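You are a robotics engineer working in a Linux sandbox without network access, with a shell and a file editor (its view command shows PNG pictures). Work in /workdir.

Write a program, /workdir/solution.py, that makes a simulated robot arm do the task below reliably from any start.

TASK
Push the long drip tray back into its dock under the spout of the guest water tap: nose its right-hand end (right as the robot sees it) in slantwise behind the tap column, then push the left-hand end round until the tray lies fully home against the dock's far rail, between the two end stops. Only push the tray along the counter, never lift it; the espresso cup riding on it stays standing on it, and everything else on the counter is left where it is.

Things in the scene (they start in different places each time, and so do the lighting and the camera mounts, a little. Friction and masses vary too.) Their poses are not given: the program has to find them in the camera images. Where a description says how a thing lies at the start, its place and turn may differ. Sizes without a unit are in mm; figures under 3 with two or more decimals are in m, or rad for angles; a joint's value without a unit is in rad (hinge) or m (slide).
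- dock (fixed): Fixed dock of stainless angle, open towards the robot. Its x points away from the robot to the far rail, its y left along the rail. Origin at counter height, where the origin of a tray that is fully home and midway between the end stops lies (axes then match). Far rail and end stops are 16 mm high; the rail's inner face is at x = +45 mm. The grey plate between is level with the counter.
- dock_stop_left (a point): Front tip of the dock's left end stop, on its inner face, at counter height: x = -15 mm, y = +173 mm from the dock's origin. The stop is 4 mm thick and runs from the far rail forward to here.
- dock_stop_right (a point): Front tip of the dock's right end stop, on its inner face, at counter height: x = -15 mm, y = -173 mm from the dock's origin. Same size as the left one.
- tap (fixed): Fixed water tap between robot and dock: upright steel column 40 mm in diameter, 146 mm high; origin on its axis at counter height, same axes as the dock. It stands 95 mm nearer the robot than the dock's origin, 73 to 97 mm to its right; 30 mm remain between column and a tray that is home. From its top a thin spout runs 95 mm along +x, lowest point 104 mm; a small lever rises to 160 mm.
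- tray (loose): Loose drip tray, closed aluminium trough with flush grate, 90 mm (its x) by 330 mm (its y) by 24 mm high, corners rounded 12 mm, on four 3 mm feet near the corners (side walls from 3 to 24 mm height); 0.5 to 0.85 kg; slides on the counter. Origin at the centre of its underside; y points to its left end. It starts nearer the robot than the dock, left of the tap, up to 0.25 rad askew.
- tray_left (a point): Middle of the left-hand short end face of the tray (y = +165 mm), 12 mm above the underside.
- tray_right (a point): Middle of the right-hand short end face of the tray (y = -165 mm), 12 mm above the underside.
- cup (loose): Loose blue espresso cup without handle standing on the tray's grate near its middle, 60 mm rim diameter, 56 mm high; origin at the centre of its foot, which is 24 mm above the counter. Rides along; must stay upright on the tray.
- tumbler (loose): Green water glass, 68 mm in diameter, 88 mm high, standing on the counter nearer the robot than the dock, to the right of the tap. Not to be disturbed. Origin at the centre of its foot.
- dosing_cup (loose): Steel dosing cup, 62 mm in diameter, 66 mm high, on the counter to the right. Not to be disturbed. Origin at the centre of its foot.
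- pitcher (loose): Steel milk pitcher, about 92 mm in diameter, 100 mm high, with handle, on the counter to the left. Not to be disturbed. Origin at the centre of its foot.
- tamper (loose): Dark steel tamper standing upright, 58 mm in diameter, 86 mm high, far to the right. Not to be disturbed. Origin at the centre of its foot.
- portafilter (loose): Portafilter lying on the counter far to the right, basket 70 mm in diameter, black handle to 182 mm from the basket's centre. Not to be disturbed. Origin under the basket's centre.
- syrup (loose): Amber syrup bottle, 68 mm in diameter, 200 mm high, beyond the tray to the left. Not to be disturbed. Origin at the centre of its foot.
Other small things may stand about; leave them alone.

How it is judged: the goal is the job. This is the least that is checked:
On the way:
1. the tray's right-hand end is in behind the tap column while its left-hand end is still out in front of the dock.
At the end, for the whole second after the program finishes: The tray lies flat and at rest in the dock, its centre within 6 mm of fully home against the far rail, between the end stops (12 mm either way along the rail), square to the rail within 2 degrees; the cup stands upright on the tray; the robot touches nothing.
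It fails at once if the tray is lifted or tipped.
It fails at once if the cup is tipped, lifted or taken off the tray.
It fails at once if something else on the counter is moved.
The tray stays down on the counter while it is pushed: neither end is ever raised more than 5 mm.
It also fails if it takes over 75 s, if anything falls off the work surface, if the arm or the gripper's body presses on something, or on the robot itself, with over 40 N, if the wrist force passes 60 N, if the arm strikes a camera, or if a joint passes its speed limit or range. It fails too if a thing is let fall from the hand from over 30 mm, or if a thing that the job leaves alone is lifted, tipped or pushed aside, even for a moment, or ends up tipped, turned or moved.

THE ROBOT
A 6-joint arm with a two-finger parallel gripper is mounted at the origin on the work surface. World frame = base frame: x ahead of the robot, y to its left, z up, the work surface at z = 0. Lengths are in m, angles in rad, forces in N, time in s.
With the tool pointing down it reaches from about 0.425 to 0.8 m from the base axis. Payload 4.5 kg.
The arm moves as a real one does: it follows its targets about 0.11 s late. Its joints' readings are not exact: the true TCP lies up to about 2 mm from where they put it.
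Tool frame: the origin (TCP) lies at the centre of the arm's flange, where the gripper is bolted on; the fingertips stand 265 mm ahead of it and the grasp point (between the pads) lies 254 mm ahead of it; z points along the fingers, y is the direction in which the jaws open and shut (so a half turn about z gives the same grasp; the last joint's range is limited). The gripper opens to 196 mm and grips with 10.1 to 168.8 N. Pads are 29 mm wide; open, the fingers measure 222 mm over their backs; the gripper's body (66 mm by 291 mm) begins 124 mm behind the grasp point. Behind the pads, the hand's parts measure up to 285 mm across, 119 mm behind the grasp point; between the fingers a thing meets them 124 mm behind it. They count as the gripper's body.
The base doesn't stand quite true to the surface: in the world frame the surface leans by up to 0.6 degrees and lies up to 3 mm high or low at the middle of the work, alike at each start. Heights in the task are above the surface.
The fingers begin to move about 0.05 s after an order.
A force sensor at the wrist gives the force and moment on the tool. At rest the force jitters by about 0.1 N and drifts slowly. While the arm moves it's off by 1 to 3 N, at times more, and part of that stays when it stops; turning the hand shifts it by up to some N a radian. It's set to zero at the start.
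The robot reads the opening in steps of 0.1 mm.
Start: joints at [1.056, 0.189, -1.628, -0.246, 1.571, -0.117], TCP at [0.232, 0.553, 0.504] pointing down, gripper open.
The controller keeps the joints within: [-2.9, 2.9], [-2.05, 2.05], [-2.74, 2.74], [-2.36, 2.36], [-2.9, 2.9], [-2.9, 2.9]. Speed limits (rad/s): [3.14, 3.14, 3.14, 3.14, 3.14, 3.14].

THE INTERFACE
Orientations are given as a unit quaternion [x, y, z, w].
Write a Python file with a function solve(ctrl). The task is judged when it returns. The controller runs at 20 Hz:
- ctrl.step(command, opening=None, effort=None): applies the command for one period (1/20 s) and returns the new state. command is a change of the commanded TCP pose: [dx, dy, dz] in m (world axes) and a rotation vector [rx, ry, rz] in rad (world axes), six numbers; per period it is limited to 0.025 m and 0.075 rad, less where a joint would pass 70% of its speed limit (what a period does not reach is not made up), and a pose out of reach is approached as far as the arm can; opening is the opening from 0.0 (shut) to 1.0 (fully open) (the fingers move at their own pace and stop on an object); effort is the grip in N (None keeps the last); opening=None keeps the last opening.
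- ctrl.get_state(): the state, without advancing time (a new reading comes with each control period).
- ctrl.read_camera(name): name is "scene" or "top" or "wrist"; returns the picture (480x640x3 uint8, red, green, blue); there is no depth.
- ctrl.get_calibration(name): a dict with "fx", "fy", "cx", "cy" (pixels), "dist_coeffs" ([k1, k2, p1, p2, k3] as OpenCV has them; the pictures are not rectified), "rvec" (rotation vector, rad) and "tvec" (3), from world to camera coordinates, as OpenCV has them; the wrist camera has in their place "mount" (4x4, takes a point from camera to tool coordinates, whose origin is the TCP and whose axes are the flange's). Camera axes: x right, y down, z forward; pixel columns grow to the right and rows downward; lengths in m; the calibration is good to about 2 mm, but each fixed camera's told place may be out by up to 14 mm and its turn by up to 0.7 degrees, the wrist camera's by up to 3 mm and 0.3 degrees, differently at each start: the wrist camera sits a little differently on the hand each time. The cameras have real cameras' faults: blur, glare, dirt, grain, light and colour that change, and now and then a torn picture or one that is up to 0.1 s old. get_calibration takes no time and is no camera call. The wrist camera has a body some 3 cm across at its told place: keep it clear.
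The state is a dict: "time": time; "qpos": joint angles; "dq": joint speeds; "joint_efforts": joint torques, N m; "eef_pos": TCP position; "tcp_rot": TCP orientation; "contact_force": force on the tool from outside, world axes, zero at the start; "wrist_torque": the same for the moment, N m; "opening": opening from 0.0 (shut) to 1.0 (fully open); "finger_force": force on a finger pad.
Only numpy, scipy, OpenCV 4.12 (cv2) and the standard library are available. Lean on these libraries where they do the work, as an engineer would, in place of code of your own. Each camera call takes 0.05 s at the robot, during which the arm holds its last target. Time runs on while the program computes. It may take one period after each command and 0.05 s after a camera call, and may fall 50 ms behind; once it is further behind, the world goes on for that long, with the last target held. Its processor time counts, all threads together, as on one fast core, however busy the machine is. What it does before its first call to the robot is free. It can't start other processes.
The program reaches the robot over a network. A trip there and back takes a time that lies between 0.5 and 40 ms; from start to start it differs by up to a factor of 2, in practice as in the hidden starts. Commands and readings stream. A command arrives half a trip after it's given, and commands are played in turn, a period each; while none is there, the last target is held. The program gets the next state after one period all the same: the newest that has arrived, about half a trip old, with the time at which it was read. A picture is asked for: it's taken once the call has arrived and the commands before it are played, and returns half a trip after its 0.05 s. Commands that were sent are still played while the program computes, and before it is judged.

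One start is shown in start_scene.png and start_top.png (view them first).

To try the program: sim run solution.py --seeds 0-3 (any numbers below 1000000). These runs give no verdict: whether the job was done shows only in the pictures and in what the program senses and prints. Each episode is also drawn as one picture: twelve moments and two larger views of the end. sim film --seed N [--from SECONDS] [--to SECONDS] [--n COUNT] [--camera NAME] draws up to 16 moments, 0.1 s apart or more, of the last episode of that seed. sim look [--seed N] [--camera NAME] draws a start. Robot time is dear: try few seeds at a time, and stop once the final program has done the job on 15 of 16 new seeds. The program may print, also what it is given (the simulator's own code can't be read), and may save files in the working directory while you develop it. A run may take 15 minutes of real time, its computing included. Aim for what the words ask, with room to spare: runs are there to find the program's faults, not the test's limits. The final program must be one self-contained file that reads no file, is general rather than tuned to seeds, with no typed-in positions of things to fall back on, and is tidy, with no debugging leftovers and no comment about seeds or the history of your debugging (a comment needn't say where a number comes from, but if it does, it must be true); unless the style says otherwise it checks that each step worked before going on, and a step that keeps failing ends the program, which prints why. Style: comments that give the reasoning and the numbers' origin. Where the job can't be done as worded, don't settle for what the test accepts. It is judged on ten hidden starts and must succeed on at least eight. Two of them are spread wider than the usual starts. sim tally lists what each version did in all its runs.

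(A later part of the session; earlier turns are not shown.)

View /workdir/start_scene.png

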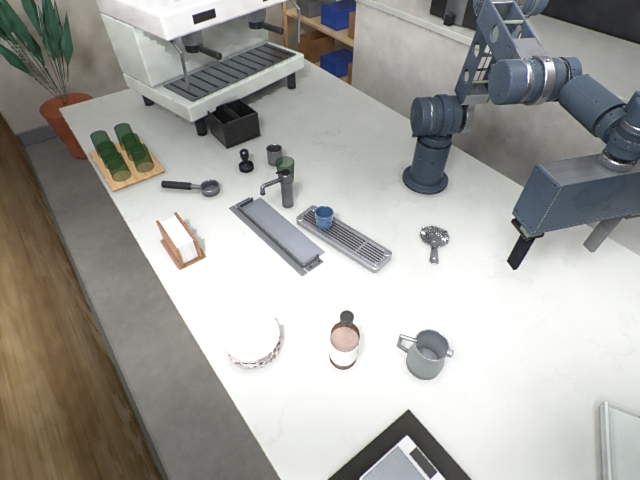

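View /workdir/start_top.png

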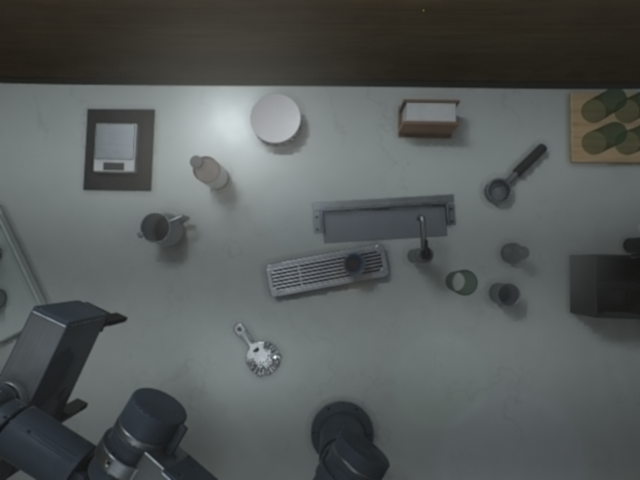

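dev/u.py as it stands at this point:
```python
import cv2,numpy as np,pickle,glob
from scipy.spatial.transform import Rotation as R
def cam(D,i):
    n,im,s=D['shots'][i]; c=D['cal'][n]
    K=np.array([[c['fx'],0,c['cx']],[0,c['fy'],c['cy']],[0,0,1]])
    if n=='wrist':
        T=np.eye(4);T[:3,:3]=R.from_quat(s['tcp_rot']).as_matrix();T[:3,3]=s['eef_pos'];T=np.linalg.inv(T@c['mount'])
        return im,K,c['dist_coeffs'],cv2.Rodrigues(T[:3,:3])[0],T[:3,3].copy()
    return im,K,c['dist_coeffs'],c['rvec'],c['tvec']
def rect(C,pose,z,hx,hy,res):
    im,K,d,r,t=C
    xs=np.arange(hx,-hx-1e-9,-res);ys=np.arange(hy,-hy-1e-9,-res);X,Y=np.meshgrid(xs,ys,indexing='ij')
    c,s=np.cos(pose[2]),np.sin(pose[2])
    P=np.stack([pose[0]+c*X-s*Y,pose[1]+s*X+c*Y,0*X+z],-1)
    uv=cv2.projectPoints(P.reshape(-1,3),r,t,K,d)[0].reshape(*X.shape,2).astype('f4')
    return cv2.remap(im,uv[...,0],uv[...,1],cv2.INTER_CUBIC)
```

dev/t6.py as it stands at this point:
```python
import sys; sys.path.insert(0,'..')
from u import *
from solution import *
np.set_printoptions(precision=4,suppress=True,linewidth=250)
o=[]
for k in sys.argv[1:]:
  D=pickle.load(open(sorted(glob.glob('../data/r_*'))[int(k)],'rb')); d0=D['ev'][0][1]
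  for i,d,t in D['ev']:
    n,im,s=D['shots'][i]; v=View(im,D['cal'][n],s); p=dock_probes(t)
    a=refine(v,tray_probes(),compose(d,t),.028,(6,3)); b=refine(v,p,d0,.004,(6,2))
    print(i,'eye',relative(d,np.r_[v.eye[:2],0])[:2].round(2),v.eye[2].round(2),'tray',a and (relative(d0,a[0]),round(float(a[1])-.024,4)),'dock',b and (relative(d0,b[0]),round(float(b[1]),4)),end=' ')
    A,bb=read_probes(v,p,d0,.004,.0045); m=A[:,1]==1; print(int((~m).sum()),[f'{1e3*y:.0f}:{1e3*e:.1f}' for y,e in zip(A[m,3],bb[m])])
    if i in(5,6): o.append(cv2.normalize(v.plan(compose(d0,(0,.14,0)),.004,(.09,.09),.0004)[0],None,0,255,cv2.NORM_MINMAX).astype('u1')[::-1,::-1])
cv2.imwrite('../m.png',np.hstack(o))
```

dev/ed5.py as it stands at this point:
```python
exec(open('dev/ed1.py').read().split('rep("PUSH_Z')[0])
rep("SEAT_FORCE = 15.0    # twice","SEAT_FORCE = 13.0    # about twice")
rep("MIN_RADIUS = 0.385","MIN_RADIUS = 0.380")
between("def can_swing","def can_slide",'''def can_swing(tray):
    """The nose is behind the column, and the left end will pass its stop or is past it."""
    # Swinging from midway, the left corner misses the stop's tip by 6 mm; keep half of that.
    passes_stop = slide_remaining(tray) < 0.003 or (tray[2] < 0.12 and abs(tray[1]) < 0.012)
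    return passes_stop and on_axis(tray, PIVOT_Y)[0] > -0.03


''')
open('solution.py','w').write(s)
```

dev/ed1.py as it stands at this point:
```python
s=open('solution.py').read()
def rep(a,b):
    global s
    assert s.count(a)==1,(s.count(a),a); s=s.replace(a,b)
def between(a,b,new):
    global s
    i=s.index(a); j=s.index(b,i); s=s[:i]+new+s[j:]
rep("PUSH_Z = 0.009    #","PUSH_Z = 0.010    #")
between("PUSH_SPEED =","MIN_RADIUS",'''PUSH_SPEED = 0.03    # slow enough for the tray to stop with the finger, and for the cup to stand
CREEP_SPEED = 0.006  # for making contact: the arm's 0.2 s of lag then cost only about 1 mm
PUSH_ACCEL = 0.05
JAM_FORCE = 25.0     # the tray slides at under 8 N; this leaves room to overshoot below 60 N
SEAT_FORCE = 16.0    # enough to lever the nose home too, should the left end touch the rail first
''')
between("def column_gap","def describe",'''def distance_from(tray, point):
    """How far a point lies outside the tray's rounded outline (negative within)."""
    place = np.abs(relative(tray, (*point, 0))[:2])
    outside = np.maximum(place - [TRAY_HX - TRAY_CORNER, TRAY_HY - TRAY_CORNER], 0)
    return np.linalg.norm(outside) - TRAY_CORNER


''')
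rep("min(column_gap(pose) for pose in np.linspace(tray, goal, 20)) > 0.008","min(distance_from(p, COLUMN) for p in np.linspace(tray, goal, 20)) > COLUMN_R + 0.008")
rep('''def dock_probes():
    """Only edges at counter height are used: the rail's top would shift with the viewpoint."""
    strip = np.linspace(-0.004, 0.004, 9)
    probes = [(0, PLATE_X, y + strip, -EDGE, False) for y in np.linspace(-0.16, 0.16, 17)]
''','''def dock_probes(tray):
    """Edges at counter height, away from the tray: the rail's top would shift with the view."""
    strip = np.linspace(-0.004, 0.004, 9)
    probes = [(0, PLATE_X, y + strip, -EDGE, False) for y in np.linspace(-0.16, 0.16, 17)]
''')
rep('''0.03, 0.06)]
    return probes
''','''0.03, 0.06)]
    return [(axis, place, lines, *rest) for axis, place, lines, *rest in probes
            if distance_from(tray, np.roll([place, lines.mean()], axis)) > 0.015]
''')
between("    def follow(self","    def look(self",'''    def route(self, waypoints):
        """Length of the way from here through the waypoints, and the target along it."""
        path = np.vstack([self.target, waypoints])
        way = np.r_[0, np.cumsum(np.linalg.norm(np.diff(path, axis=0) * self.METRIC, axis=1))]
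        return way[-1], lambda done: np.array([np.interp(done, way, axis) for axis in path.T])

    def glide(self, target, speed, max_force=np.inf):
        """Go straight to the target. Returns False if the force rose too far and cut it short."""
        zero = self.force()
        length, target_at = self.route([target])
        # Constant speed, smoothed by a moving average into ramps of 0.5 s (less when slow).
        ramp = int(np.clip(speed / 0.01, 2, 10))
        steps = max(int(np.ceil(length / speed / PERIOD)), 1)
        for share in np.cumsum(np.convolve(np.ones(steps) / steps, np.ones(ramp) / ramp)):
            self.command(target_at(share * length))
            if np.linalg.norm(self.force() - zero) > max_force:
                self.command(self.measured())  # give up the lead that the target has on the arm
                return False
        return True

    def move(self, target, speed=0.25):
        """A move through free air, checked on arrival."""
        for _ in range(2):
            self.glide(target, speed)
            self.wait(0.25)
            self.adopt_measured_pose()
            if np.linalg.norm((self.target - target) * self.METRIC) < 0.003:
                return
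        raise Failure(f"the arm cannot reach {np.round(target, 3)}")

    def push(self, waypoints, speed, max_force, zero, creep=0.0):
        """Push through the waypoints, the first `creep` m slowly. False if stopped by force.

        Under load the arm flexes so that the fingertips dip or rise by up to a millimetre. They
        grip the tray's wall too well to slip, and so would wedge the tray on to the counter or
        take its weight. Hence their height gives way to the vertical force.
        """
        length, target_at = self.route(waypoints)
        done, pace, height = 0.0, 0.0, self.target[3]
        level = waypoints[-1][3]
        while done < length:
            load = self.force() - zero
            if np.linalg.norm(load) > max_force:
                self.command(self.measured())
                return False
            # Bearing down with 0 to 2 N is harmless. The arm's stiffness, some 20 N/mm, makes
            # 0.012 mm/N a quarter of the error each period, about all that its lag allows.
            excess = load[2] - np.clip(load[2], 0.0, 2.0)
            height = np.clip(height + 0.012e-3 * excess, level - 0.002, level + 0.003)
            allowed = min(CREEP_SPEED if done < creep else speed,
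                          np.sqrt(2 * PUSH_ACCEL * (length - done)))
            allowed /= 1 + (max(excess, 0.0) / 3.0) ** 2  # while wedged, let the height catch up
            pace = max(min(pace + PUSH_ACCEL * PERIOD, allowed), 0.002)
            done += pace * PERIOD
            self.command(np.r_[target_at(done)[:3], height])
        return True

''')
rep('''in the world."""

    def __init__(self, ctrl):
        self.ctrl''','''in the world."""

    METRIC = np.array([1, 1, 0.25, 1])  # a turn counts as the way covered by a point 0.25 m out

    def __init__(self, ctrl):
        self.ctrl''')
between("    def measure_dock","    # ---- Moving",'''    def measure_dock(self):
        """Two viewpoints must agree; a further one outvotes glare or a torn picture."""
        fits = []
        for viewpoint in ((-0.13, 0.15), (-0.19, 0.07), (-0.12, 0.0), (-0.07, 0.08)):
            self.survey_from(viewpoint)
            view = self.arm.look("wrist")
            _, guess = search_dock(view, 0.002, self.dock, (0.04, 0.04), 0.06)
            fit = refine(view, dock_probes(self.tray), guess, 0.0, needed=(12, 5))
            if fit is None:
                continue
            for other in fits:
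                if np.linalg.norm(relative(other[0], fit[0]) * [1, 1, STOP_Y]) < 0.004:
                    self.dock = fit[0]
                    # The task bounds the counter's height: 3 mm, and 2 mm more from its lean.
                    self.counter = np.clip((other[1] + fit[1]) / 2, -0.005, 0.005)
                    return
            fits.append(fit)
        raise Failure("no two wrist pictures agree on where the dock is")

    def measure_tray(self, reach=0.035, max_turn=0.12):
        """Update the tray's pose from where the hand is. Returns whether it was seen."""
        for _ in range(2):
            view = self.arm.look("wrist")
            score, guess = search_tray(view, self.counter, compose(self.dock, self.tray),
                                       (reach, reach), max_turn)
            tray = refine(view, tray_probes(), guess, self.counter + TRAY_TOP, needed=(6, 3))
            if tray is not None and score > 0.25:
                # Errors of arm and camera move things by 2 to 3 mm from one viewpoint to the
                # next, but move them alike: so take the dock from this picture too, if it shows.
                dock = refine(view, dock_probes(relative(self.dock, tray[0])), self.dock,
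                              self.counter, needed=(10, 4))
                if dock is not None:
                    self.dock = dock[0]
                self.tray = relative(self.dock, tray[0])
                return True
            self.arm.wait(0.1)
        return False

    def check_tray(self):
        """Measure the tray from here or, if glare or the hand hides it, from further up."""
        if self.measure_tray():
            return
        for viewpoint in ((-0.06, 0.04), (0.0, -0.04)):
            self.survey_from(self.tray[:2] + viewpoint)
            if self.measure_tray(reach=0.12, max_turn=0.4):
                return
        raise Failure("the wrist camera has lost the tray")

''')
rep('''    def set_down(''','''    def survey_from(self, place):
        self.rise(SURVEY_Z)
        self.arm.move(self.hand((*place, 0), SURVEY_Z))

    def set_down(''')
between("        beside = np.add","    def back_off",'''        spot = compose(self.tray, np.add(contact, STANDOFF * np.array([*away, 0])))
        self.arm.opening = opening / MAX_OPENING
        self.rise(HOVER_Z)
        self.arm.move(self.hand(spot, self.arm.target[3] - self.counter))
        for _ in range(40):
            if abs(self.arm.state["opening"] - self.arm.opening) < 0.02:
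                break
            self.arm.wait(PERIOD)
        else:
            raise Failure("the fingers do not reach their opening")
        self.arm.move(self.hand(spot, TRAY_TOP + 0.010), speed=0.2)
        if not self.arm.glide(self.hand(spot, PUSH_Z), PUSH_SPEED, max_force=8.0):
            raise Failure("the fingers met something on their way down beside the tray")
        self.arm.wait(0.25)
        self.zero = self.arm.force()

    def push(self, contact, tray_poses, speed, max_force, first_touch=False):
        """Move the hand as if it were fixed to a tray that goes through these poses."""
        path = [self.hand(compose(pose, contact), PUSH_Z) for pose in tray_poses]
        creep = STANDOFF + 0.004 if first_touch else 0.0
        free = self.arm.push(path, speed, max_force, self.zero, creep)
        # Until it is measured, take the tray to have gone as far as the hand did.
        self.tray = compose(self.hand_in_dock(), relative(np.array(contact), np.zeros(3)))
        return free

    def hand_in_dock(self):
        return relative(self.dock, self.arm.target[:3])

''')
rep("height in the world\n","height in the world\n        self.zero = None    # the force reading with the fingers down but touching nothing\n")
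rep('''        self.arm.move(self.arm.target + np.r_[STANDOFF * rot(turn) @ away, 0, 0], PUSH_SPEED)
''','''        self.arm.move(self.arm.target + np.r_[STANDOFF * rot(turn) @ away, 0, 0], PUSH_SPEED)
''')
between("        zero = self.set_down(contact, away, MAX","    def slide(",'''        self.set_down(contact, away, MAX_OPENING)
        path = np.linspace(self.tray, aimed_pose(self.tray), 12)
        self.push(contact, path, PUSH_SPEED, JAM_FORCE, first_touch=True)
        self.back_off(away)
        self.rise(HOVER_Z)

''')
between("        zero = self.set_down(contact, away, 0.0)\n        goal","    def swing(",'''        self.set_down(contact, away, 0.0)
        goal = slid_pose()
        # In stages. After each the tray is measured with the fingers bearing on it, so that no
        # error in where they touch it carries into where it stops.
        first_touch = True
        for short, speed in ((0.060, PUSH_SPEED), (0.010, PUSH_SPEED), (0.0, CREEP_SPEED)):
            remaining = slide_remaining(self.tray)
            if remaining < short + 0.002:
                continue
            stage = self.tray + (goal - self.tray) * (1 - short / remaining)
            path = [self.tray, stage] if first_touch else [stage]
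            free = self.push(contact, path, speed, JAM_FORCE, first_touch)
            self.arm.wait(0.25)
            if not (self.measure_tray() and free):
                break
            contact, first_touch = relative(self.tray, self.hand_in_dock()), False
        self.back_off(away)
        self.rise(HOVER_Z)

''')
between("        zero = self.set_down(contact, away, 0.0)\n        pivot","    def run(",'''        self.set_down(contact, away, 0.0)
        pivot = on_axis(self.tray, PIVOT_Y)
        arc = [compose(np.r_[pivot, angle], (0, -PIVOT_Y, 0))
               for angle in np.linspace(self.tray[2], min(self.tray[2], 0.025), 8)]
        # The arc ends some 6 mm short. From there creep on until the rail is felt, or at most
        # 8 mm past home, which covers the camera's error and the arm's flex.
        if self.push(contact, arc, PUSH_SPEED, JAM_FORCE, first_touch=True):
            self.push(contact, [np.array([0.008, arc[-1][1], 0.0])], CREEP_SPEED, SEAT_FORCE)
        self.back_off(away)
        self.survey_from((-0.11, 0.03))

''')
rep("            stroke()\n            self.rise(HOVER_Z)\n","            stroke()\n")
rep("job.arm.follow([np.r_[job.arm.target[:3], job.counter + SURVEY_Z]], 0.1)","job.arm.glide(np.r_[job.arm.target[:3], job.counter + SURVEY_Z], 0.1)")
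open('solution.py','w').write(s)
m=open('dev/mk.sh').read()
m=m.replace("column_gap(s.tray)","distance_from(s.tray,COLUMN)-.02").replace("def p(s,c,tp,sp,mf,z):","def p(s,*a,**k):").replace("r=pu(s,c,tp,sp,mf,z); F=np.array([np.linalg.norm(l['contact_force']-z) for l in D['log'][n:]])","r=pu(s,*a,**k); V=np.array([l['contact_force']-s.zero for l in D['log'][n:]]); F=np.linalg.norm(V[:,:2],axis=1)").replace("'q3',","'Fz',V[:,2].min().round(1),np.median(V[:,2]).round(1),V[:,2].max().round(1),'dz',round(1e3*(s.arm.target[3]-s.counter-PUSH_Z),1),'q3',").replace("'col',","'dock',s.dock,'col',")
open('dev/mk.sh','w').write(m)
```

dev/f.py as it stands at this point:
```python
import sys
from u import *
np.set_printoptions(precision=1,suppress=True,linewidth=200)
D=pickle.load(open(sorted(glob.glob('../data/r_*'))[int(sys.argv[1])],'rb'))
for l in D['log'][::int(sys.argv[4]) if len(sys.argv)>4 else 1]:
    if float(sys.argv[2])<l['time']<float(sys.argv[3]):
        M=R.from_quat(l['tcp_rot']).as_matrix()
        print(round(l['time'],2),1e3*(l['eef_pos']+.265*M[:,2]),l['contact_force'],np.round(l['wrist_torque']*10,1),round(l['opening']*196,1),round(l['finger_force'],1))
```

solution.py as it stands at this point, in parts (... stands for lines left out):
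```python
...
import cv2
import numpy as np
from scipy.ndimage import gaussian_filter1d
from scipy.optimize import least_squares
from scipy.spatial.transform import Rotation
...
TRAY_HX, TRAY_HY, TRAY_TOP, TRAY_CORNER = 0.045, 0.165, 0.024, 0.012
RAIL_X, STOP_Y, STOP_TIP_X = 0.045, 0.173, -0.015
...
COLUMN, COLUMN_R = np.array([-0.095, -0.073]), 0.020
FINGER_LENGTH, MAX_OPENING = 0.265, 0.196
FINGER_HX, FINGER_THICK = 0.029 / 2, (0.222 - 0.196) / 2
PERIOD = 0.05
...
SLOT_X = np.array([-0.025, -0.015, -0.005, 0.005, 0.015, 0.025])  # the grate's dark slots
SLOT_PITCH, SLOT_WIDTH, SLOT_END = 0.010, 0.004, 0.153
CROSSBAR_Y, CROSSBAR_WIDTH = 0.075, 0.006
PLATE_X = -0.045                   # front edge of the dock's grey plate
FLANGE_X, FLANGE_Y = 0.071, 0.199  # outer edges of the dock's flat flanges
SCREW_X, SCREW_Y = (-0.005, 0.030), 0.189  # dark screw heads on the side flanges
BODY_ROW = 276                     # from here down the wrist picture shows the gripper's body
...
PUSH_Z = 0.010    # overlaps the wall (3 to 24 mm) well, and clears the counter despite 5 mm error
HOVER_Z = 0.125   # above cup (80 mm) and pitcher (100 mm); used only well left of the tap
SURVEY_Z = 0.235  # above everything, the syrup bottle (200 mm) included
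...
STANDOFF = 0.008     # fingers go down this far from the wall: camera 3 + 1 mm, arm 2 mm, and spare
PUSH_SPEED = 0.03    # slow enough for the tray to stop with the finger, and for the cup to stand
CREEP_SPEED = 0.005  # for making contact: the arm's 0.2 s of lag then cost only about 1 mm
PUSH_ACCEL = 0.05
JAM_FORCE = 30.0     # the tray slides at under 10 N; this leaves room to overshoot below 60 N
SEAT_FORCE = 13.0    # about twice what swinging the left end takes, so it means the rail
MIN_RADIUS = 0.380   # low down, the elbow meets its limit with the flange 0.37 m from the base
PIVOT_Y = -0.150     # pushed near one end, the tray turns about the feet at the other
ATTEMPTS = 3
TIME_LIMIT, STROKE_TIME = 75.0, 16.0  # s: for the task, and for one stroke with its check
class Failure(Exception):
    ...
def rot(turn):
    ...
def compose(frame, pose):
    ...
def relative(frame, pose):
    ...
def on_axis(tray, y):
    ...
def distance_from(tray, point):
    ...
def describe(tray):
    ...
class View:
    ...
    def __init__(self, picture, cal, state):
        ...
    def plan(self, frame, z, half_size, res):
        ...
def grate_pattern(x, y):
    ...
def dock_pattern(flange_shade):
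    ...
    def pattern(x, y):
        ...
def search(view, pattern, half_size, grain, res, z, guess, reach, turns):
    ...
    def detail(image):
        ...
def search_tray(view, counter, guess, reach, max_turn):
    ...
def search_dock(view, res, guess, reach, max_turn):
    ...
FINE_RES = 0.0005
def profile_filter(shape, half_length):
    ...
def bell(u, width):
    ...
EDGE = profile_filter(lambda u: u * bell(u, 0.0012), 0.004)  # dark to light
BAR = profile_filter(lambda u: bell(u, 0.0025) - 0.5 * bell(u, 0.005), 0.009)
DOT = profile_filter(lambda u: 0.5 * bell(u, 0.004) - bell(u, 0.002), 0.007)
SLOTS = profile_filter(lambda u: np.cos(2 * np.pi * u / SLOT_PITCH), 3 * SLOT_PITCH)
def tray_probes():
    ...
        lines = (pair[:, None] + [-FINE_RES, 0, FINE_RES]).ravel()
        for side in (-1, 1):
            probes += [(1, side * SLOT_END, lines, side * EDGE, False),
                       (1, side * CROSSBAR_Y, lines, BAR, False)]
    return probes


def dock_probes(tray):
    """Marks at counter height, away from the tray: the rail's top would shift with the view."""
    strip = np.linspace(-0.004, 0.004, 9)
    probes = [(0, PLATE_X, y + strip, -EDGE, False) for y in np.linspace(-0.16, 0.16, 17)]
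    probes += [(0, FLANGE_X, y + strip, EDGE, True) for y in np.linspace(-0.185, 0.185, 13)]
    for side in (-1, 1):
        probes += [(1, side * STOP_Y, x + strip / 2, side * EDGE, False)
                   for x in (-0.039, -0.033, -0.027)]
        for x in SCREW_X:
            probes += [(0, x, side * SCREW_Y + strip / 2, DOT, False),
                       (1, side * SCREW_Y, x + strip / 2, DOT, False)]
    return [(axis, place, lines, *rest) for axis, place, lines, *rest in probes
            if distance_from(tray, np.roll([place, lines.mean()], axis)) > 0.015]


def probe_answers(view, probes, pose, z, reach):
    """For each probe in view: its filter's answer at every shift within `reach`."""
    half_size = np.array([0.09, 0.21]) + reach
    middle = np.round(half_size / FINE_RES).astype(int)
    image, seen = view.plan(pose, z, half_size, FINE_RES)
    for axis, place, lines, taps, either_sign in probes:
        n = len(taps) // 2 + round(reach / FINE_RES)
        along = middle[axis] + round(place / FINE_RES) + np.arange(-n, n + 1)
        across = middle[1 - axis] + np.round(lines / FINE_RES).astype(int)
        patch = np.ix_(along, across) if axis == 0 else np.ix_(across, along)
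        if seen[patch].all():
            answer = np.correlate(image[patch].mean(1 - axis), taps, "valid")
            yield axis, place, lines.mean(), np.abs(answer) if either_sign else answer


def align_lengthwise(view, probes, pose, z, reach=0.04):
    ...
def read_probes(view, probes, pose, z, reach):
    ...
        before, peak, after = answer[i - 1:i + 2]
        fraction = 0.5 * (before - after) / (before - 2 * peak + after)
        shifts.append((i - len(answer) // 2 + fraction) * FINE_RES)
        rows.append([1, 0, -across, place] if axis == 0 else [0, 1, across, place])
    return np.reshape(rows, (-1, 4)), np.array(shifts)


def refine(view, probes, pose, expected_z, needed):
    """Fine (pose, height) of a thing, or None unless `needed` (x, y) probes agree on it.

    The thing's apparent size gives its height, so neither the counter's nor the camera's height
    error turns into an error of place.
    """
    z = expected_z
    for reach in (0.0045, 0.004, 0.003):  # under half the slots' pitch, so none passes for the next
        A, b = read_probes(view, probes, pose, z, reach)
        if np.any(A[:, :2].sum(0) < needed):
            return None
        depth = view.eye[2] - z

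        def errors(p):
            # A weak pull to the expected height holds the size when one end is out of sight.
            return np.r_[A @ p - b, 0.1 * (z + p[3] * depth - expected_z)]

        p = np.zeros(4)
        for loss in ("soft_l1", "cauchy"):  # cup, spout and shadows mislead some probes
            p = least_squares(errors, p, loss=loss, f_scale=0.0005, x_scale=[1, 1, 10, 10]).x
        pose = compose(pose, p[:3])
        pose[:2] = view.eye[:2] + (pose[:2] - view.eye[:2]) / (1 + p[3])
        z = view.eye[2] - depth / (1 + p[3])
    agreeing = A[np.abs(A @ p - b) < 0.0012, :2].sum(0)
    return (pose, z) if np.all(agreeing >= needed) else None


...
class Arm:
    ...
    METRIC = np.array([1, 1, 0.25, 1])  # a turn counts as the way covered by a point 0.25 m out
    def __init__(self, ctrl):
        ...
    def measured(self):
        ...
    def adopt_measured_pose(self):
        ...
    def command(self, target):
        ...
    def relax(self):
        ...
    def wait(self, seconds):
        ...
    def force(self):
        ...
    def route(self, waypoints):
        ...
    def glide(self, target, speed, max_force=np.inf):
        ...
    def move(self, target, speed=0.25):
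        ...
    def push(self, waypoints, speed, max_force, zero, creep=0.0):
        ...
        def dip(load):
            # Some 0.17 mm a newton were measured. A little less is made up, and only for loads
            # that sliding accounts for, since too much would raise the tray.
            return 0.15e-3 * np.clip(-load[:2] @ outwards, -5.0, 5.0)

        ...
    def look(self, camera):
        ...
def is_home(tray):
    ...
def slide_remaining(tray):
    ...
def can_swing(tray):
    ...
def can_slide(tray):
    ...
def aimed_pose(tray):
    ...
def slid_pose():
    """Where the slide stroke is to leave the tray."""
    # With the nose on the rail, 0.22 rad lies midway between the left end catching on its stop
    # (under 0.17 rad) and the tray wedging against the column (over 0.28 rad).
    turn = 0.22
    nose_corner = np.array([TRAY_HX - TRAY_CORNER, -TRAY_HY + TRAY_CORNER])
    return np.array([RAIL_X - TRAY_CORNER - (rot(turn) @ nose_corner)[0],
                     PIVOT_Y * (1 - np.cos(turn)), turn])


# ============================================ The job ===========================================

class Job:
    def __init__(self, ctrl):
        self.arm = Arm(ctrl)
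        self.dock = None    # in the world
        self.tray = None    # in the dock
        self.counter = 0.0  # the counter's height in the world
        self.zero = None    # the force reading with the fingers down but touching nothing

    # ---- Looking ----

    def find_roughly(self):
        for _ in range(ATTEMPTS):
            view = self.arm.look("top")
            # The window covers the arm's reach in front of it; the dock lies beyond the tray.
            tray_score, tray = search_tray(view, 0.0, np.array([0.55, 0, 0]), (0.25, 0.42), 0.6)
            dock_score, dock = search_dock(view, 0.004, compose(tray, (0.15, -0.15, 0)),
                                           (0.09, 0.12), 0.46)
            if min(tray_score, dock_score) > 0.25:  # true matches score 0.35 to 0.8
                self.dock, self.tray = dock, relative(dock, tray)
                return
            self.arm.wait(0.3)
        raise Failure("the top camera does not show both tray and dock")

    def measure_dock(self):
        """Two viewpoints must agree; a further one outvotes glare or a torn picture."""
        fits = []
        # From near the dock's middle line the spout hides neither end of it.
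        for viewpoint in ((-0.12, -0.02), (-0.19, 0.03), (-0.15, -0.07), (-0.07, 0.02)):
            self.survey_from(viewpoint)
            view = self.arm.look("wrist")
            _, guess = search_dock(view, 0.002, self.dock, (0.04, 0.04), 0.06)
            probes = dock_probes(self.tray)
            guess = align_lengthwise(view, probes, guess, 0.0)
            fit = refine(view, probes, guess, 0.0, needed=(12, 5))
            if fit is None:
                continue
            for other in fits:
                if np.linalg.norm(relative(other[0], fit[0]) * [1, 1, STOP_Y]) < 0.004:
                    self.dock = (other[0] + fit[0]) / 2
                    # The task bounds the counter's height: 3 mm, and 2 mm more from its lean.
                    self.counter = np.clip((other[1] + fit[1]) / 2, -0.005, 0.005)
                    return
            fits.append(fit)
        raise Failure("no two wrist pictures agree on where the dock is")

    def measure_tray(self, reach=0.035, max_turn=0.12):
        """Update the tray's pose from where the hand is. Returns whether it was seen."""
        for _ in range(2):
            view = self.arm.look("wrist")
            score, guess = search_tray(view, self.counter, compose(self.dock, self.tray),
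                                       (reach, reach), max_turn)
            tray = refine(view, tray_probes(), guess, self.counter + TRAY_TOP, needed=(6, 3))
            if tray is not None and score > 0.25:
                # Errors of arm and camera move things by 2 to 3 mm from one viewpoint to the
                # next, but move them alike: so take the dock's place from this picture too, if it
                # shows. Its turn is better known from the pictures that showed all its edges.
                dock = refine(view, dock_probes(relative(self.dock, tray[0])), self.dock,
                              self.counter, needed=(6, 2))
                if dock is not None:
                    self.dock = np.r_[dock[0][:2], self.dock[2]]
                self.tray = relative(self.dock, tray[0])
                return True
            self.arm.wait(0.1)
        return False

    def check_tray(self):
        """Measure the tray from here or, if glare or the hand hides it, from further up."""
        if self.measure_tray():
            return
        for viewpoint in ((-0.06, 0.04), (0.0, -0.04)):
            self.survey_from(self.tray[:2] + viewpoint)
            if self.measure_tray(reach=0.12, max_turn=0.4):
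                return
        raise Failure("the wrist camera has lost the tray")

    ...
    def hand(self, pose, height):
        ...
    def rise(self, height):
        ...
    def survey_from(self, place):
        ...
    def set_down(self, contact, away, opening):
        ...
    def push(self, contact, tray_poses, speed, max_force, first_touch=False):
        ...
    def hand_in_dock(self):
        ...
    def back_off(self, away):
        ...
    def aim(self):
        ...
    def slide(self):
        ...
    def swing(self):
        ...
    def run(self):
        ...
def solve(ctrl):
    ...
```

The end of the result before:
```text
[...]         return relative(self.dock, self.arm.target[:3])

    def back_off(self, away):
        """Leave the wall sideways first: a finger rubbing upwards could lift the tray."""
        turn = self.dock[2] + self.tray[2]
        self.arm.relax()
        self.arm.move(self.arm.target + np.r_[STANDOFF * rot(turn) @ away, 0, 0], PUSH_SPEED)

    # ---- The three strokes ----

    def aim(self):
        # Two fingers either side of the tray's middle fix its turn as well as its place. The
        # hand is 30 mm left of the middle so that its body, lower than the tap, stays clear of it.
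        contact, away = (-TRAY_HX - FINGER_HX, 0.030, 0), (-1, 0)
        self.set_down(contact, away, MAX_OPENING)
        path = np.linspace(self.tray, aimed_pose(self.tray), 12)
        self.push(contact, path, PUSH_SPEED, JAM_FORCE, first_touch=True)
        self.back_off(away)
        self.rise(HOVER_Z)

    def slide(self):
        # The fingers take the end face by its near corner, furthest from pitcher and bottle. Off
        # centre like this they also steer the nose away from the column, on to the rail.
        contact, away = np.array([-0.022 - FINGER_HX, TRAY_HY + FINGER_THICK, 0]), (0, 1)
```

```bash
cd /workdir/dev; sed -i 's/if i in(5,6): o.append(cv2.normalize(v.plan(compose(d0,(0,.14,0)),.004,(.09,.09),.0004)/if i in(4,5,6,7): o.append(cv2.normalize(v.plan(d0,.004,(.09,.23),.0006)/; s/np.hstack(o)/np.vstack(o)/' t6.py; python3 t6.py -1
```

View /workdir/m.png

```text
3 eye [-0.12  0.02] 0.48 tray (array([-0.1273,  0.1698, -0.108 ]), 0.0045) dock (array([-0.    ,  0.    , -0.0008]), 0.0035) 33 ['-173:0.5', '-173:0.4', '-173:0.2', '-189:0.4', '-189:0.6', '173:-0.9', '173:-0.9', '173:-1.0', '189:-0.3', '189:-0.1']
4 eye [-0.07  0.3 ] 0.37 tray (array([-0.1034,  0.1642, -0.261 ]), -0.0015) dock (array([-0.0016, -0.001 , -0.0015]), 0.0065) 22 ['173:-1.5', '173:-1.4', '189:-2.2', '189:-2.2']
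5 eye [-0.07  0.16] 0.37 tray (array([-0.0546,  0.1329,  0.1853]), -0.0002) dock (array([-0.0017,  0.0042, -0.0035]), 0.0051) 20 ['-173:3.3', '-173:3.2', '-173:3.5', '-189:-0.6', '189:0.1']
6 eye [-0.05  0.24] 0.26 tray (array([-0.0386,  0.0656,  0.2435]), 0.0043) dock (array([-0.0033, -0.    , -0.0041]), 0.0063) 9 ['189:-0.7', '189:-0.7']
7 eye [-0.04  0.19] 0.26 tray (array([-0.0347,  0.0117,  0.2245]), -0.0006) dock (array([-0.0025, -0.0004, -0.0035]), 0.0053) 11 ['189:-0.5', '189:-0.4']
8 eye [-0.04  0.18] 0.26 tray (array([-0.0341,  0.0009,  0.2198]), 0.0001) dock (array([-0.0026, -0.0004, -0.0038]), 0.0057) 11 ['189:-0.4', '189:-0.4']
9 eye [-0.04  0.19] 0.37 tray (array([-0.0339,  0.0005,  0.22  ]), -0.0038) dock (array([-0.0016, -0.    , -0.0026]), 0.0054) 17 ['-189:-1.6', '-189:-1.5', '189:-0.1', '189:-0.2']
10 eye [-0.05  0.04] 0.48 tray (array([ 0.    ,  0.0056, -0.0016]), -0.0026) dock (array([ 0.001 ,  0.0004, -0.0047]), 0.0031) 17 ['-189:0.7', '-189:1.3', '189:0.1', '189:0.0']
```

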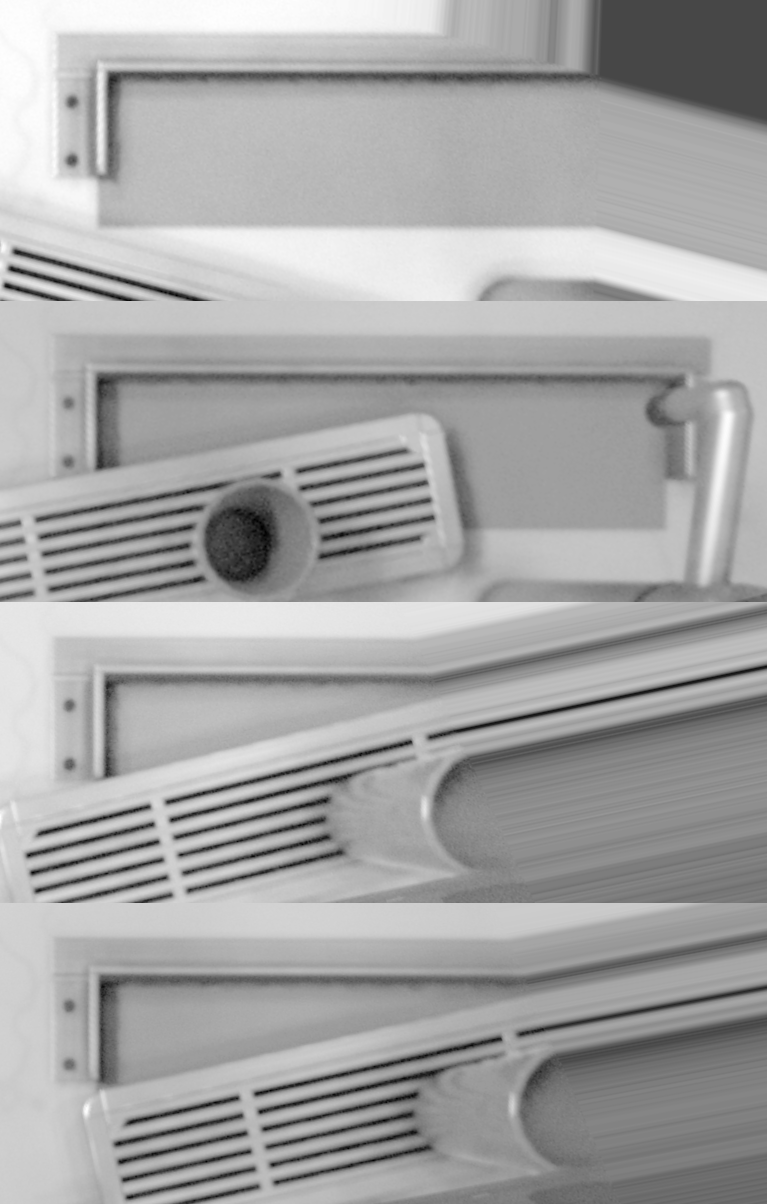

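```bash
cd /workdir; cat > dev/ed6.py <<'E'
exec(open('dev/ed1.py').read().split('rep("PUSH_Z')[0])
between("def dock_probes","def probe_answers",'''def dock_probes(tray, min_y=-np.inf):
    """Marks at counter height, away from the tray: the rail's top would shift with the view."""
    strip = np.linspace(-0.004, 0.004, 9)
    probes = [(0, PLATE_X, y + strip, -EDGE, False) for y in np.linspace(-0.16, 0.16, 17)]
    probes += [(0, FLANGE_X, y + strip, EDGE, True) for y in np.linspace(-0.185, 0.185, 13)]
    for side in (-1, 1):
        probes += [(1, side * STOP_Y, x + strip / 2, side * EDGE, False)
                   for x in (-0.039, -0.033, -0.027)]
        for x in SCREW_X:
            probes += [(0, x, side * SCREW_Y + strip / 2, DOT, False),
                       (1, side * SCREW_Y, x + strip / 2, DOT, False)]
    places = [np.roll([place, lines.mean()], axis) for axis, place, lines, *_ in probes]
    return [probe for probe, place in zip(probes, places)
            if place[1] > min_y and distance_from(tray, place) > 0.015]


''')
between("                # Errors of arm and camera move","                self.tray = relative(self.dock, tray[0])",'''                # Errors of arm and camera move things by 2 to 3 mm from one viewpoint to the
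                # next, but move them alike: so take the dock's place from this picture too, if it
                # shows. Only its left part counts, as that is seen from straight above and has
                # the stop the tray must pass. Its turn is better known from the survey.
                probes = dock_probes(relative(self.surveyed_dock, tray[0]), min_y=-0.04)
                dock = refine(view, probes, self.surveyed_dock, self.counter, needed=(5, 2))
                if dock is not None:
                    self.dock = np.r_[dock[0][:2], self.surveyed_dock[2]]
''')
rep("self.dock = (other[0] + fit[0]) / 2","self.dock = self.surveyed_dock = (other[0] + fit[0]) / 2")
between("        self.dock = None ","\n    # ---- Looking",'''        self.surveyed_dock = None  # in the world, as measured before the pushing
        self.dock = None           # in the world, as last seen together with the tray
        self.tray = None           # in the dock
        self.counter = 0.0         # the counter's height in the world
        self.zero = None           # the force reading with the fingers down but touching nothing
''')
rep("# true matches score 0.35 to 0.8","# true matches score 0.4 to 0.8")
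rep("# Some 0.17 mm a newton were measured.","# The dip measures about 0.17 mm/N.")
open('solution.py','w').write(s)
E
python3 dev/ed6.py; sh dev/mk.sh; cd dev; cat > t8.py <<'E'
import sys; sys.path.insert(0,'..')
from u import *
from solution import *
np.set_printoptions(precision=1,suppress=True,linewidth=250)
for f in sorted(glob.glob('../data/r_*')):
  D=pickle.load(open(f,'rb'))
  if not D['ev']: continue
  d0=D['ev'][0][1]; print(f)
  for i,d,t in D['ev']:
    n,im,s=D['shots'][i]; v=View(im,D['cal'][n],s)
    a=refine(v,tray_probes(),compose(d,t),.028,(6,3))
    if a is None: continue
    b=refine(v,dock_probes(relative(d0,a[0]),-.04),d0,.004,(5,2))
    print('  ',i,v.eye[2].round(2),'dock',b and 1e3*relative(d0,b[0]),'tray',b and 1e3*relative(np.r_[b[0][:2],d0[2]],a[0]))
E
python3 t8.py; sed -n '625,720p' ../solution.py
```

```text
../data/r_1799217080.6.pkl
   3 0.48 dock [-0.2 -0.7  0.2] tray [-124.3  163.4  180.5]
   4 0.38 dock [-0.8 -1.8 -3.7] tray [-65.  135.9 267. ]
   5 0.26 dock [-1.2 -2.7 -7.2] tray [-39.4  60.4 281.9]
   6 0.26 dock [-0.9 -2.3 -5.6] tray [-33.   10.4 232.8]
   7 0.26 dock [-0.7 -2.4 -4.6] tray [-31.6  -1.  221.7]
   8 0.37 dock [-0.4 -1.8 -1. ] tray [-32.4  -1.2 222.2]
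   12 0.49 dock [ 0.1 -0.   2.1] tray [-33.2  -0.1 223.2]
   13 0.26 dock [-0.8 -2.4 -5.1] tray [-31.6  -1.2 220.8]
   14 0.37 dock [-0.4 -1.9 -1.1] tray [-32.4  -1.4 222. ]
   18 0.49 dock [-0.  -0.   2.1] tray [-33.2   0.  223.3]
   19 0.26 dock [-0.8 -2.4 -5.2] tray [-31.5  -1.2 220.7]
   20 0.37 dock [-0.3 -1.9 -0.7] tray [-32.5  -1.4 222. ]
../data/r_1799217190.9.pkl
   7 0.49 dock [-2.9  0.2 -2.3] tray [-134.6  173.2 -147.2]
   8 0.38 dock [-2.2 -0.5 -4.8] tray [-134.4  173.9 -147. ]
   9 0.38 dock [-2.2 -0.5 -5.4] tray [-134.3  173.9 -146.7]
   10 0.38 dock [-2.3 -0.4 -4.8] tray [-134.   173.7 -145.9]
../data/r_1799217694.2.pkl
   3 0.48 dock [-0.8 -1.7 -2.1] tray [-135.3  175.  -145.9]
   4 0.38 dock [-3.2 -1.8 -9.3] tray [-53.8 142.8 213.2]
   5 0.26 dock [ -3.2  -2.1 -11.5] tray [-34.3  60.  252.9]
   6 0.26 dock [-2.  -2.2 -8.3] tray [-31.    8.3 223.6]
   7 0.26 dock [-2.3 -2.2 -8.8] tray [-29.9  -1.6 217.7]
   8 0.38 dock [-3.1 -1.8 -9.7] tray [-29.1  -1.8 219.6]
   9 0.49 dock [-0.3 -2.2 -0.2] tray [0.7 3.5 2.3]
../data/r_1799217973.4.pkl
   3 0.48 dock [-0.5 -1.5 -0. ] tray [-130.   168.8  228.3]
   4 0.38 dock [-1.8 -1.2 -5.2] tray [-69.5 140.9 307.7]
   5 0.26 dock [-1.  -0.6 -5.2] tray [-41.9  61.2 298.9]
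   6 0.26 dock [-0.7 -0.6 -5.6] tray [-32.6   6.2 231.7]
   7 0.26 dock [-0.6 -0.7 -5.5] tray [-31.1  -3.2 220.5]
   8 0.38 dock [-1.6 -0.7 -6.7] tray [-30.8  -3.4 219.8]
   9 0.49 dock [2.6 1.8 9.1] tray [-35.   -4.  218.4]
   10 0.49 dock [ 3.4  1.8 13.4] tray [-35.9  -3.7 218.6]
   11 0.49 dock [2.2 2.  7.3] tray [-1.8 -1.7 -1.6]
../data/r_1799218114.2.pkl
   3 0.48 dock [-0.8 -1.4 -2.1] tray [-136.   170.9  134.7]
   4 0.37 dock [-2.2 -0.4 -3.7] tray [-59.9 140.5 280.9]
   5 0.26 dock [-1.5 -1.5 -2.7] tray [-40.   61.1 277.8]
   6 0.26 dock [-1.8 -1.1 -3.5] tray [-32.5   4.9 228.6]
   7 0.26 dock [-1.8 -1.1 -3.5] tray [-31.3  -4.7 220.6]
   8 0.37 dock [-1.9 -0.6 -3.2] tray [-31.4  -4.8 219.2]
   9 0.48 dock [0.  0.  1.1] tray [-0.1 -0.3  0.1]
../data/r_1799218259.2.pkl
   3 0.48 dock [-1.9 -3.4 -0.4] tray [-116.7  164.9  -17.1]
   4 0.38 dock [-0.1  0.3 -0.4] tray [-58.7 131.7 255.3]
   5 0.26 dock [-0.4 -1.1 -1.2] tray [-40.3  64.  275.1]
   6 0.26 dock [-0.8 -0.1 -0.8] tray [-33.1   5.  229.5]
   7 0.26 dock [-0.7 -0.1 -0.5] tray [-32.5  -0.8 225. ]
   8 0.38 dock [-0.1 -0.2  1.6] tray [-32.9  -0.8 224.8]
   9 0.49 dock [ 2.4 -2.5 12.5] tray [-1.5  6.6  2.2]
../data/r_1799218552.7.pkl
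   3 0.48 dock [-0.6 -1.5 -0.6] tray [-130.   168.8  228.4]
   4 0.38 dock [-1.9 -1.3 -5.3] tray [-69.2 140.3 307.5]
   5 0.26 dock [-1.2 -0.8 -5.8] tray [-41.9  61.3 299.5]
   6 0.26 dock [-0.8 -0.9 -5.2] tray [-33.5   6.3 237.4]
   7 0.26 dock [-0.9 -1.  -6.2] tray [-31.8  -3.  226.1]
   8 0.38 dock [-2.  -0.9 -7.4] tray [-31.3  -3.4 225.4]
   9 0.49 dock [ 2.9  1.9 10.8] tray [-2.7 -1.8 -1.5]
../data/r_1799218683.9.pkl
   3 0.48 dock [-0.8 -1.2 -2.2] tray [-123.6  159.1  217.8]
   4 0.37 dock [-2.1 -0.9 -2.9] tray [-61.9 130.3 284.2]
   5 0.26 dock [-2.7 -2.  -4.4] tray [-40.1  60.2 284.2]
   6 0.26 dock [-2.2 -1.7 -3.1] tray [-33.4   6.  235.3]
   7 0.26 dock [-2.3 -1.7 -3. ] tray [-31.7  -3.3 224.3]
   8 0.37 dock [-1.9 -1.1 -1.4] tray [-31.9  -3.4 224. ]
   9 0.48 dock [-0.2 -0.3  1.3] tray [-0.1  0.3  1.9]
../data/r_1799218925.9.pkl
   3 0.48 dock [-1.1 -2.6 -1.3] tray [-126.2  172.4 -108. ]
   4 0.37 dock [-1.7 -0.9 -2.1] tray [-101.7  165.1 -261. ]
   5 0.37 dock None tray None
   6 0.26 dock [-3.3 -0.  -4.1] tray [-35.3  65.7 243.5]
   7 0.26 dock [-2.4 -0.4 -2.8] tray [-32.3  12.1 224.5]
   8 0.26 dock [-2.5 -0.4 -3.3] tray [-31.6   1.3 219.8]
   9 0.37 dock [-2.1 -0.1 -2.3] tray [-31.8   0.6 220. ]
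   10 0.48 dock [ -3.1  -4.4 -11.1] tray [ 3.1 10.1 -1.6]
        goal = slid_pose()
        # In stages. After each the tray is measured with the fingers bearing on it, so that no
        # error in where they touch it carries into where it stops.
        first_touch = True
        for short, speed in ((0.060, PUSH_SPEED), (0.010, PUSH_SPEED), (0.0, CREEP_SPEED)):
            remaining = slide_remaining(self.tray)
            if remaining < short + 0.002:
                continue
            stage = self.tray + (goal - self.tray) * (1 - short / remaining)
            path = [self.tray, stage] if first_touch else [stage]
            free = self.push(contact, path, speed, JAM_FORCE, first_touch)
            self.arm.wait(0.25)
            if not (self.measure_tray() and free):
                break
            contact, first_touch = relative(self.tray, self.hand_in_dock()), False
        self.back_off(away)
        self.rise(HOVER_Z)

    def swing(self):
        # Pushing 80 mm left of the middle swings the left end, yet can also press the nose home.
        # Turned 0.85 rad, the hand's long body passes between the spout and the syrup bottle.
        turn = 0.85
        depth = FINGER_HX * np.cos(turn) + FINGER_THICK * np.sin(turn)
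        contact, away = (-TRAY_HX - depth, 0.080, turn), (-1, 0)
        self.set_down(contact, away, 0.0)
        pivot = on_axis(self.tray, PIVOT_Y)
        arc = [compose(np.r_[pivot, angle], (0, -PIVOT_Y, 0))
               for angle in np.linspace(self.tray[2], min(self.tray[2], 0.025), 8)]
        # The arc ends some 6 mm short. From there creep on until the rail is felt, or at most
        # 8 mm past home, which covers the camera's error and the arm's flex.
        if self.push(contact, arc, PUSH_SPEED, JAM_FORCE, first_touch=True):
            self.push(contact, [np.array([0.008, arc[-1][1], 0.0])], CREEP_SPEED, SEAT_FORCE)
        self.back_off(away)
        self.survey_from((-0.11, 0.03))

    def run(self):
        self.find_roughly()
        self.measure_dock()
        self.check_tray()
        print("tray starts at", describe(self.tray))
        tries = {}
        while not is_home(self.tray):
            stroke = (self.swing if can_swing(self.tray) else
                      self.slide if can_slide(self.tray) else self.aim)
            name = stroke.__name__
            tries[name] = tries.get(name, 0) + 1
            if tries[name] > ATTEMPTS:
                raise Failure(f"the {name} stroke keeps failing; tray at {describe(self.tray)}")
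            if self.arm.state["time"] > TIME_LIMIT - STROKE_TIME:
                raise Failure(f"no time for another stroke; tray at {describe(self.tray)}")
            stroke()
            self.check_tray()
            print(f"after {name}: tray at {describe(self.tray)}")


def solve(ctrl):
    job = Job(ctrl)
    try:
        job.run()
        print("done: the tray is home")
    except Failure as failure:
        print("stopped:", failure)
        job.arm.glide(np.r_[job.arm.target[:3], job.counter + SURVEY_Z], 0.1)
```

```bash
cd /workdir; cat > dev/ed7.py <<'E'
exec(open('dev/ed1.py').read().split('rep("PUSH_Z')[0])
rep("def dock_probes(tray, min_y=-np.inf):","def dock_probes(tray, eye_y=0.0, max_offset=np.inf):")
rep("if place[1] > min_y and","if abs(place[1] - eye_y) < max_offset and")
rep("def refine(view, probes, pose, expected_z, needed):","def refine(view, probes, pose, expected_z, needed, fit_height=True):")
rep("The thing's apparent size gives its height, so neither the counter's nor the camera's height\n    error turns into an error of place.","With `fit_height` the thing's apparent size gives its height, so that an error in the\n    counter's or the camera's height does not turn into an error of place.")
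rep("        depth = view.eye[2] - z\n","        A[:, 3] *= fit_height\n        depth = view.eye[2] - z\n")
between("    def measure_tray","    def check_tray",'''    def update_dock(self, view, tray_in_world):
        """Take the dock's place from the same picture as the tray's, if enough of it shows.

        Errors of arm and camera shift things by 2 to 3 mm from one viewpoint to the next, but
        shift them alike. The dock's turn and height are better known from the survey.
        """
        # Marks seen at a slant of over 1 in 2 are left out: the counter's lean displaces them.
        eye_y = relative(self.surveyed_dock, (*view.eye[:2], 0))[1]
        probes = dock_probes(relative(self.surveyed_dock, tray_in_world), eye_y, view.eye[2] / 2)
        fit = refine(view, probes, self.surveyed_dock, self.counter, (5, 2), fit_height=False)
        if fit is not None:
            # The fit is best where the marks are, so that is where it is pinned to the survey.
            pin = (0, np.clip(eye_y, -STOP_Y, STOP_Y), 0)
            shift = compose(fit[0], pin) - compose(self.surveyed_dock, pin)
            self.dock = self.surveyed_dock + shift * [1, 1, 0]

    def measure_tray(self, reach=0.035, max_turn=0.12):
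        """Update the tray's pose from where the hand is. Returns whether it was seen."""
        for _ in range(2):
            view = self.arm.look("wrist")
            score, guess = search_tray(view, self.counter, compose(self.dock, self.tray),
                                       (reach, reach), max_turn)
            fit = refine(view, tray_probes(), guess, self.counter + TRAY_TOP, needed=(6, 3))
            if fit is not None and score > 0.25:
                self.update_dock(view, fit[0])
                self.tray = relative(self.dock, fit[0])
                return True
            self.arm.wait(0.1)
        return False

''')
open('solution.py','w').write(s)
E
python3 dev/ed7.py; sh dev/mk.sh; cd dev; cat > t8.py <<'E'
import sys; sys.path.insert(0,'..')
from u import *
from solution import *
np.set_printoptions(precision=1,suppress=True,linewidth=250)
for f in sorted(glob.glob('../data/r_*')):
  D=pickle.load(open(f,'rb'))
  if not D['ev']: continue
  d0=D['ev'][0][1]; print(f); J=Job.__new__(Job); J.surveyed_dock=d0
  n,im,s=D['shots'][D['ev'][0][0]]; J.counter=min(.005,refine(View(im,D['cal'][n],s),dock_probes(D['ev'][0][2]),d0,.003,(12,5))[1]) if 'r_1799217190' not in f else .005
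  for i,d,t in D['ev']:
    n,im,s=D['shots'][i]; v=View(im,D['cal'][n],s)
    a=refine(v,tray_probes(),compose(d,t),.028,(6,3))
    if a is None: continue
    J.dock=None; J.update_dock(v,a[0])
    print('  ',i,v.eye[2].round(2),*(('dock',1e3*relative(d0,J.dock),'tray',1e3*relative(J.dock,a[0])) if J.dock is not None else ()))
E
python3 t8.py
```

```text
../data/r_1799217080.6.pkl
   3 0.48 dock [-0.1 -0.4  0. ] tray [-124.4  163.2  180.5]
   4 0.38 dock [ 0.5 -1.7  0. ] tray [-66.2 135.8 267. ]
   5 0.26 dock [ 0.6 -3.1  0. ] tray [-41.2  60.8 281.9]
   6 0.26 dock [ 0.7 -2.4  0. ] tray [-34.6  10.4 232.8]
   7 0.26 dock [ 0.7 -2.4  0. ] tray [-33.   -1.1 221.7]
   8 0.37 dock [ 0.2 -1.9  0. ] tray [-33.1  -1.2 222.2]
   12 0.49 dock [0.2 0.3 0. ] tray [-33.4  -0.4 223.2]
   13 0.26 dock [ 0.8 -2.4  0. ] tray [-33.1  -1.3 220.8]
   14 0.37 dock [ 0.2 -2.   0. ] tray [-33.   -1.3 222. ]
   18 0.49 dock [0.1 0.3 0. ] tray [-33.4  -0.3 223.3]
   19 0.26 dock [ 0.8 -2.4  0. ] tray [-33.1  -1.3 220.7]
   20 0.37 dock [ 0.2 -1.9  0. ] tray [-33.   -1.4 222. ]
../data/r_1799217190.9.pkl
   7 0.49 dock [-0.9 -0.4  0. ] tray [-136.5  173.9 -147.2]
   8 0.38 dock [-0.1 -0.8  0. ] tray [-136.5  174.2 -147. ]
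   9 0.38 dock [ 0.  -0.8  0. ] tray [-136.5  174.2 -146.7]
   10 0.38 dock [ 0.  -0.8  0. ] tray [-136.3  174.1 -145.9]
../data/r_1799217694.2.pkl
   3 0.48 dock [ 0.4 -0.6  0. ] tray [-136.5  173.9 -145.9]
   4 0.38 dock [ 0.  -1.9  0. ] tray [-57.1 142.9 213.2]
   5 0.26 dock [ 0.4 -3.3  0. ] tray [-37.8  61.2 252.9]
   6 0.26 dock [ 0.4 -2.6  0. ] tray [-33.4   8.6 223.6]
   7 0.26 dock [ 0.4 -2.4  0. ] tray [-32.6  -1.4 217.7]
   8 0.38 dock [ 0.5 -1.8  0. ] tray [-32.7  -1.8 219.6]
   9 0.49 dock [ 1.2 -0.3  0. ] tray [-0.8  1.6  2.3]
../data/r_1799217973.4.pkl
   3 0.48 dock [0.2 0.2 0. ] tray [-130.7  167.2  228.3]
   4 0.38 dock [ 1.1 -1.   0. ] tray [-72.4 140.7 307.7]
   5 0.26 dock [ 1.9 -1.6  0. ] tray [-44.7  62.2 298.9]
   6 0.26 dock [ 1.8 -0.7  0. ] tray [-35.2   6.2 231.7]
   7 0.26 dock [ 1.7 -0.6  0. ] tray [-33.4  -3.3 220.5]
   8 0.38 dock [ 0.7 -0.7  0. ] tray [-33.1  -3.4 219.8]
   9 0.49 dock [0.5 0.4 0. ] tray [-32.9  -2.7 218.4]
   10 0.49 dock [0.2 0.4 0. ] tray [-32.6  -2.3 218.6]
   11 0.49 dock [0.4 0.4 0. ] tray [ 0.  -0.1 -1.6]
../data/r_1799218114.2.pkl
   3 0.48 dock [0.1 0.3 0. ] tray [-136.9  169.2  134.7]
   4 0.37 dock [-0.8 -0.3  0. ] tray [-61.3 140.4 280.9]
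   5 0.26 dock [-1.1 -1.4  0. ] tray [-40.4  61.  277.8]
   6 0.26 dock [-0.7 -1.1  0. ] tray [-33.6   4.9 228.6]
   7 0.26 dock [-0.6 -1.   0. ] tray [-32.4  -4.8 220.6]
   8 0.37 dock [-0.7 -0.6  0. ] tray [-32.6  -4.9 219.2]
   9 0.48 dock [-0.   0.4  0. ] tray [-0.1 -0.7  0.1]
../data/r_1799218259.2.pkl
   3 0.48 dock [ 0.1 -0.2  0. ] tray [-118.7  161.7  -17.1]
   4 0.38 dock [-0.4  0.2  0. ] tray [-58.4 131.8 255.3]
   5 0.26 dock [-1.  -0.6  0. ] tray [-39.6  63.5 275.1]
   6 0.26 dock [-0.9 -0.1  0. ] tray [-33.1   5.  229.5]
   7 0.26 dock [-0.8 -0.1  0. ] tray [-32.4  -0.8 225. ]
   8 0.38 dock [-0.5 -0.2  0. ] tray [-32.4  -0.8 224.8]
   9 0.49 dock [ 1.7 -0.   0. ] tray [-0.9  4.1  2.2]
../data/r_1799218552.7.pkl
   3 0.48 dock [0.1 0.1 0. ] tray [-130.7  167.1  228.4]
   4 0.38 dock [ 1.1 -1.1  0. ] tray [-72.1 140.1 307.5]
   5 0.26 dock [ 1.7 -1.8  0. ] tray [-44.9  62.4 299.5]
   6 0.26 dock [ 1.7 -0.9  0. ] tray [-36.    6.3 237.4]
   7 0.26 dock [ 1.4 -0.9  0. ] tray [-34.1  -3.1 226.1]
   8 0.38 dock [ 1.9 -0.9  0. ] tray [-35.2  -3.4 225.4]
   9 0.49 dock [0.2 0.1 0. ] tray [ 0.1 -0.  -1.5]
../data/r_1799218683.9.pkl
   3 0.48 dock [0. 0. 0.] tray [-124.4  157.9  217.8]
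   4 0.37 dock [-1.1 -0.8  0. ] tray [-62.8 130.2 284.2]
   5 0.26 dock [-1.8 -2.   0. ] tray [-41.   60.3 284.2]
   6 0.26 dock [-1.4 -1.7  0. ] tray [-34.2   6.  235.3]
   7 0.26 dock [-1.4 -1.6  0. ] tray [-32.6  -3.4 224.3]
   8 0.37 dock [-1.2 -1.1  0. ] tray [-32.6  -3.4 224. ]
   9 0.48 dock [0.1 0.2 0. ] tray [-0.4 -0.2  1.9]
../data/r_1799218925.9.pkl
   3 0.48 dock [ 0. -0.  0.] tray [-127.3  169.8 -108. ]
   4 0.37 dock [-0.6 -2.   0. ] tray [-102.8  166.2 -261. ]
   5 0.37
   6 0.26 dock [-1.5 -0.8  0. ] tray [-37.1  66.4 243.5]
   7 0.26 dock [-1.4 -0.5  0. ] tray [-33.3  12.2 224.5]
   8 0.26 dock [-1.3 -0.4  0. ] tray [-32.8   1.3 219.8]
   9 0.37 dock [-0.8 -0.1  0. ] tray [-33.1   0.7 220. ]
   10 0.48 dock [0.6 0.4 0. ] tray [-0.6  5.2 -1.6]
```

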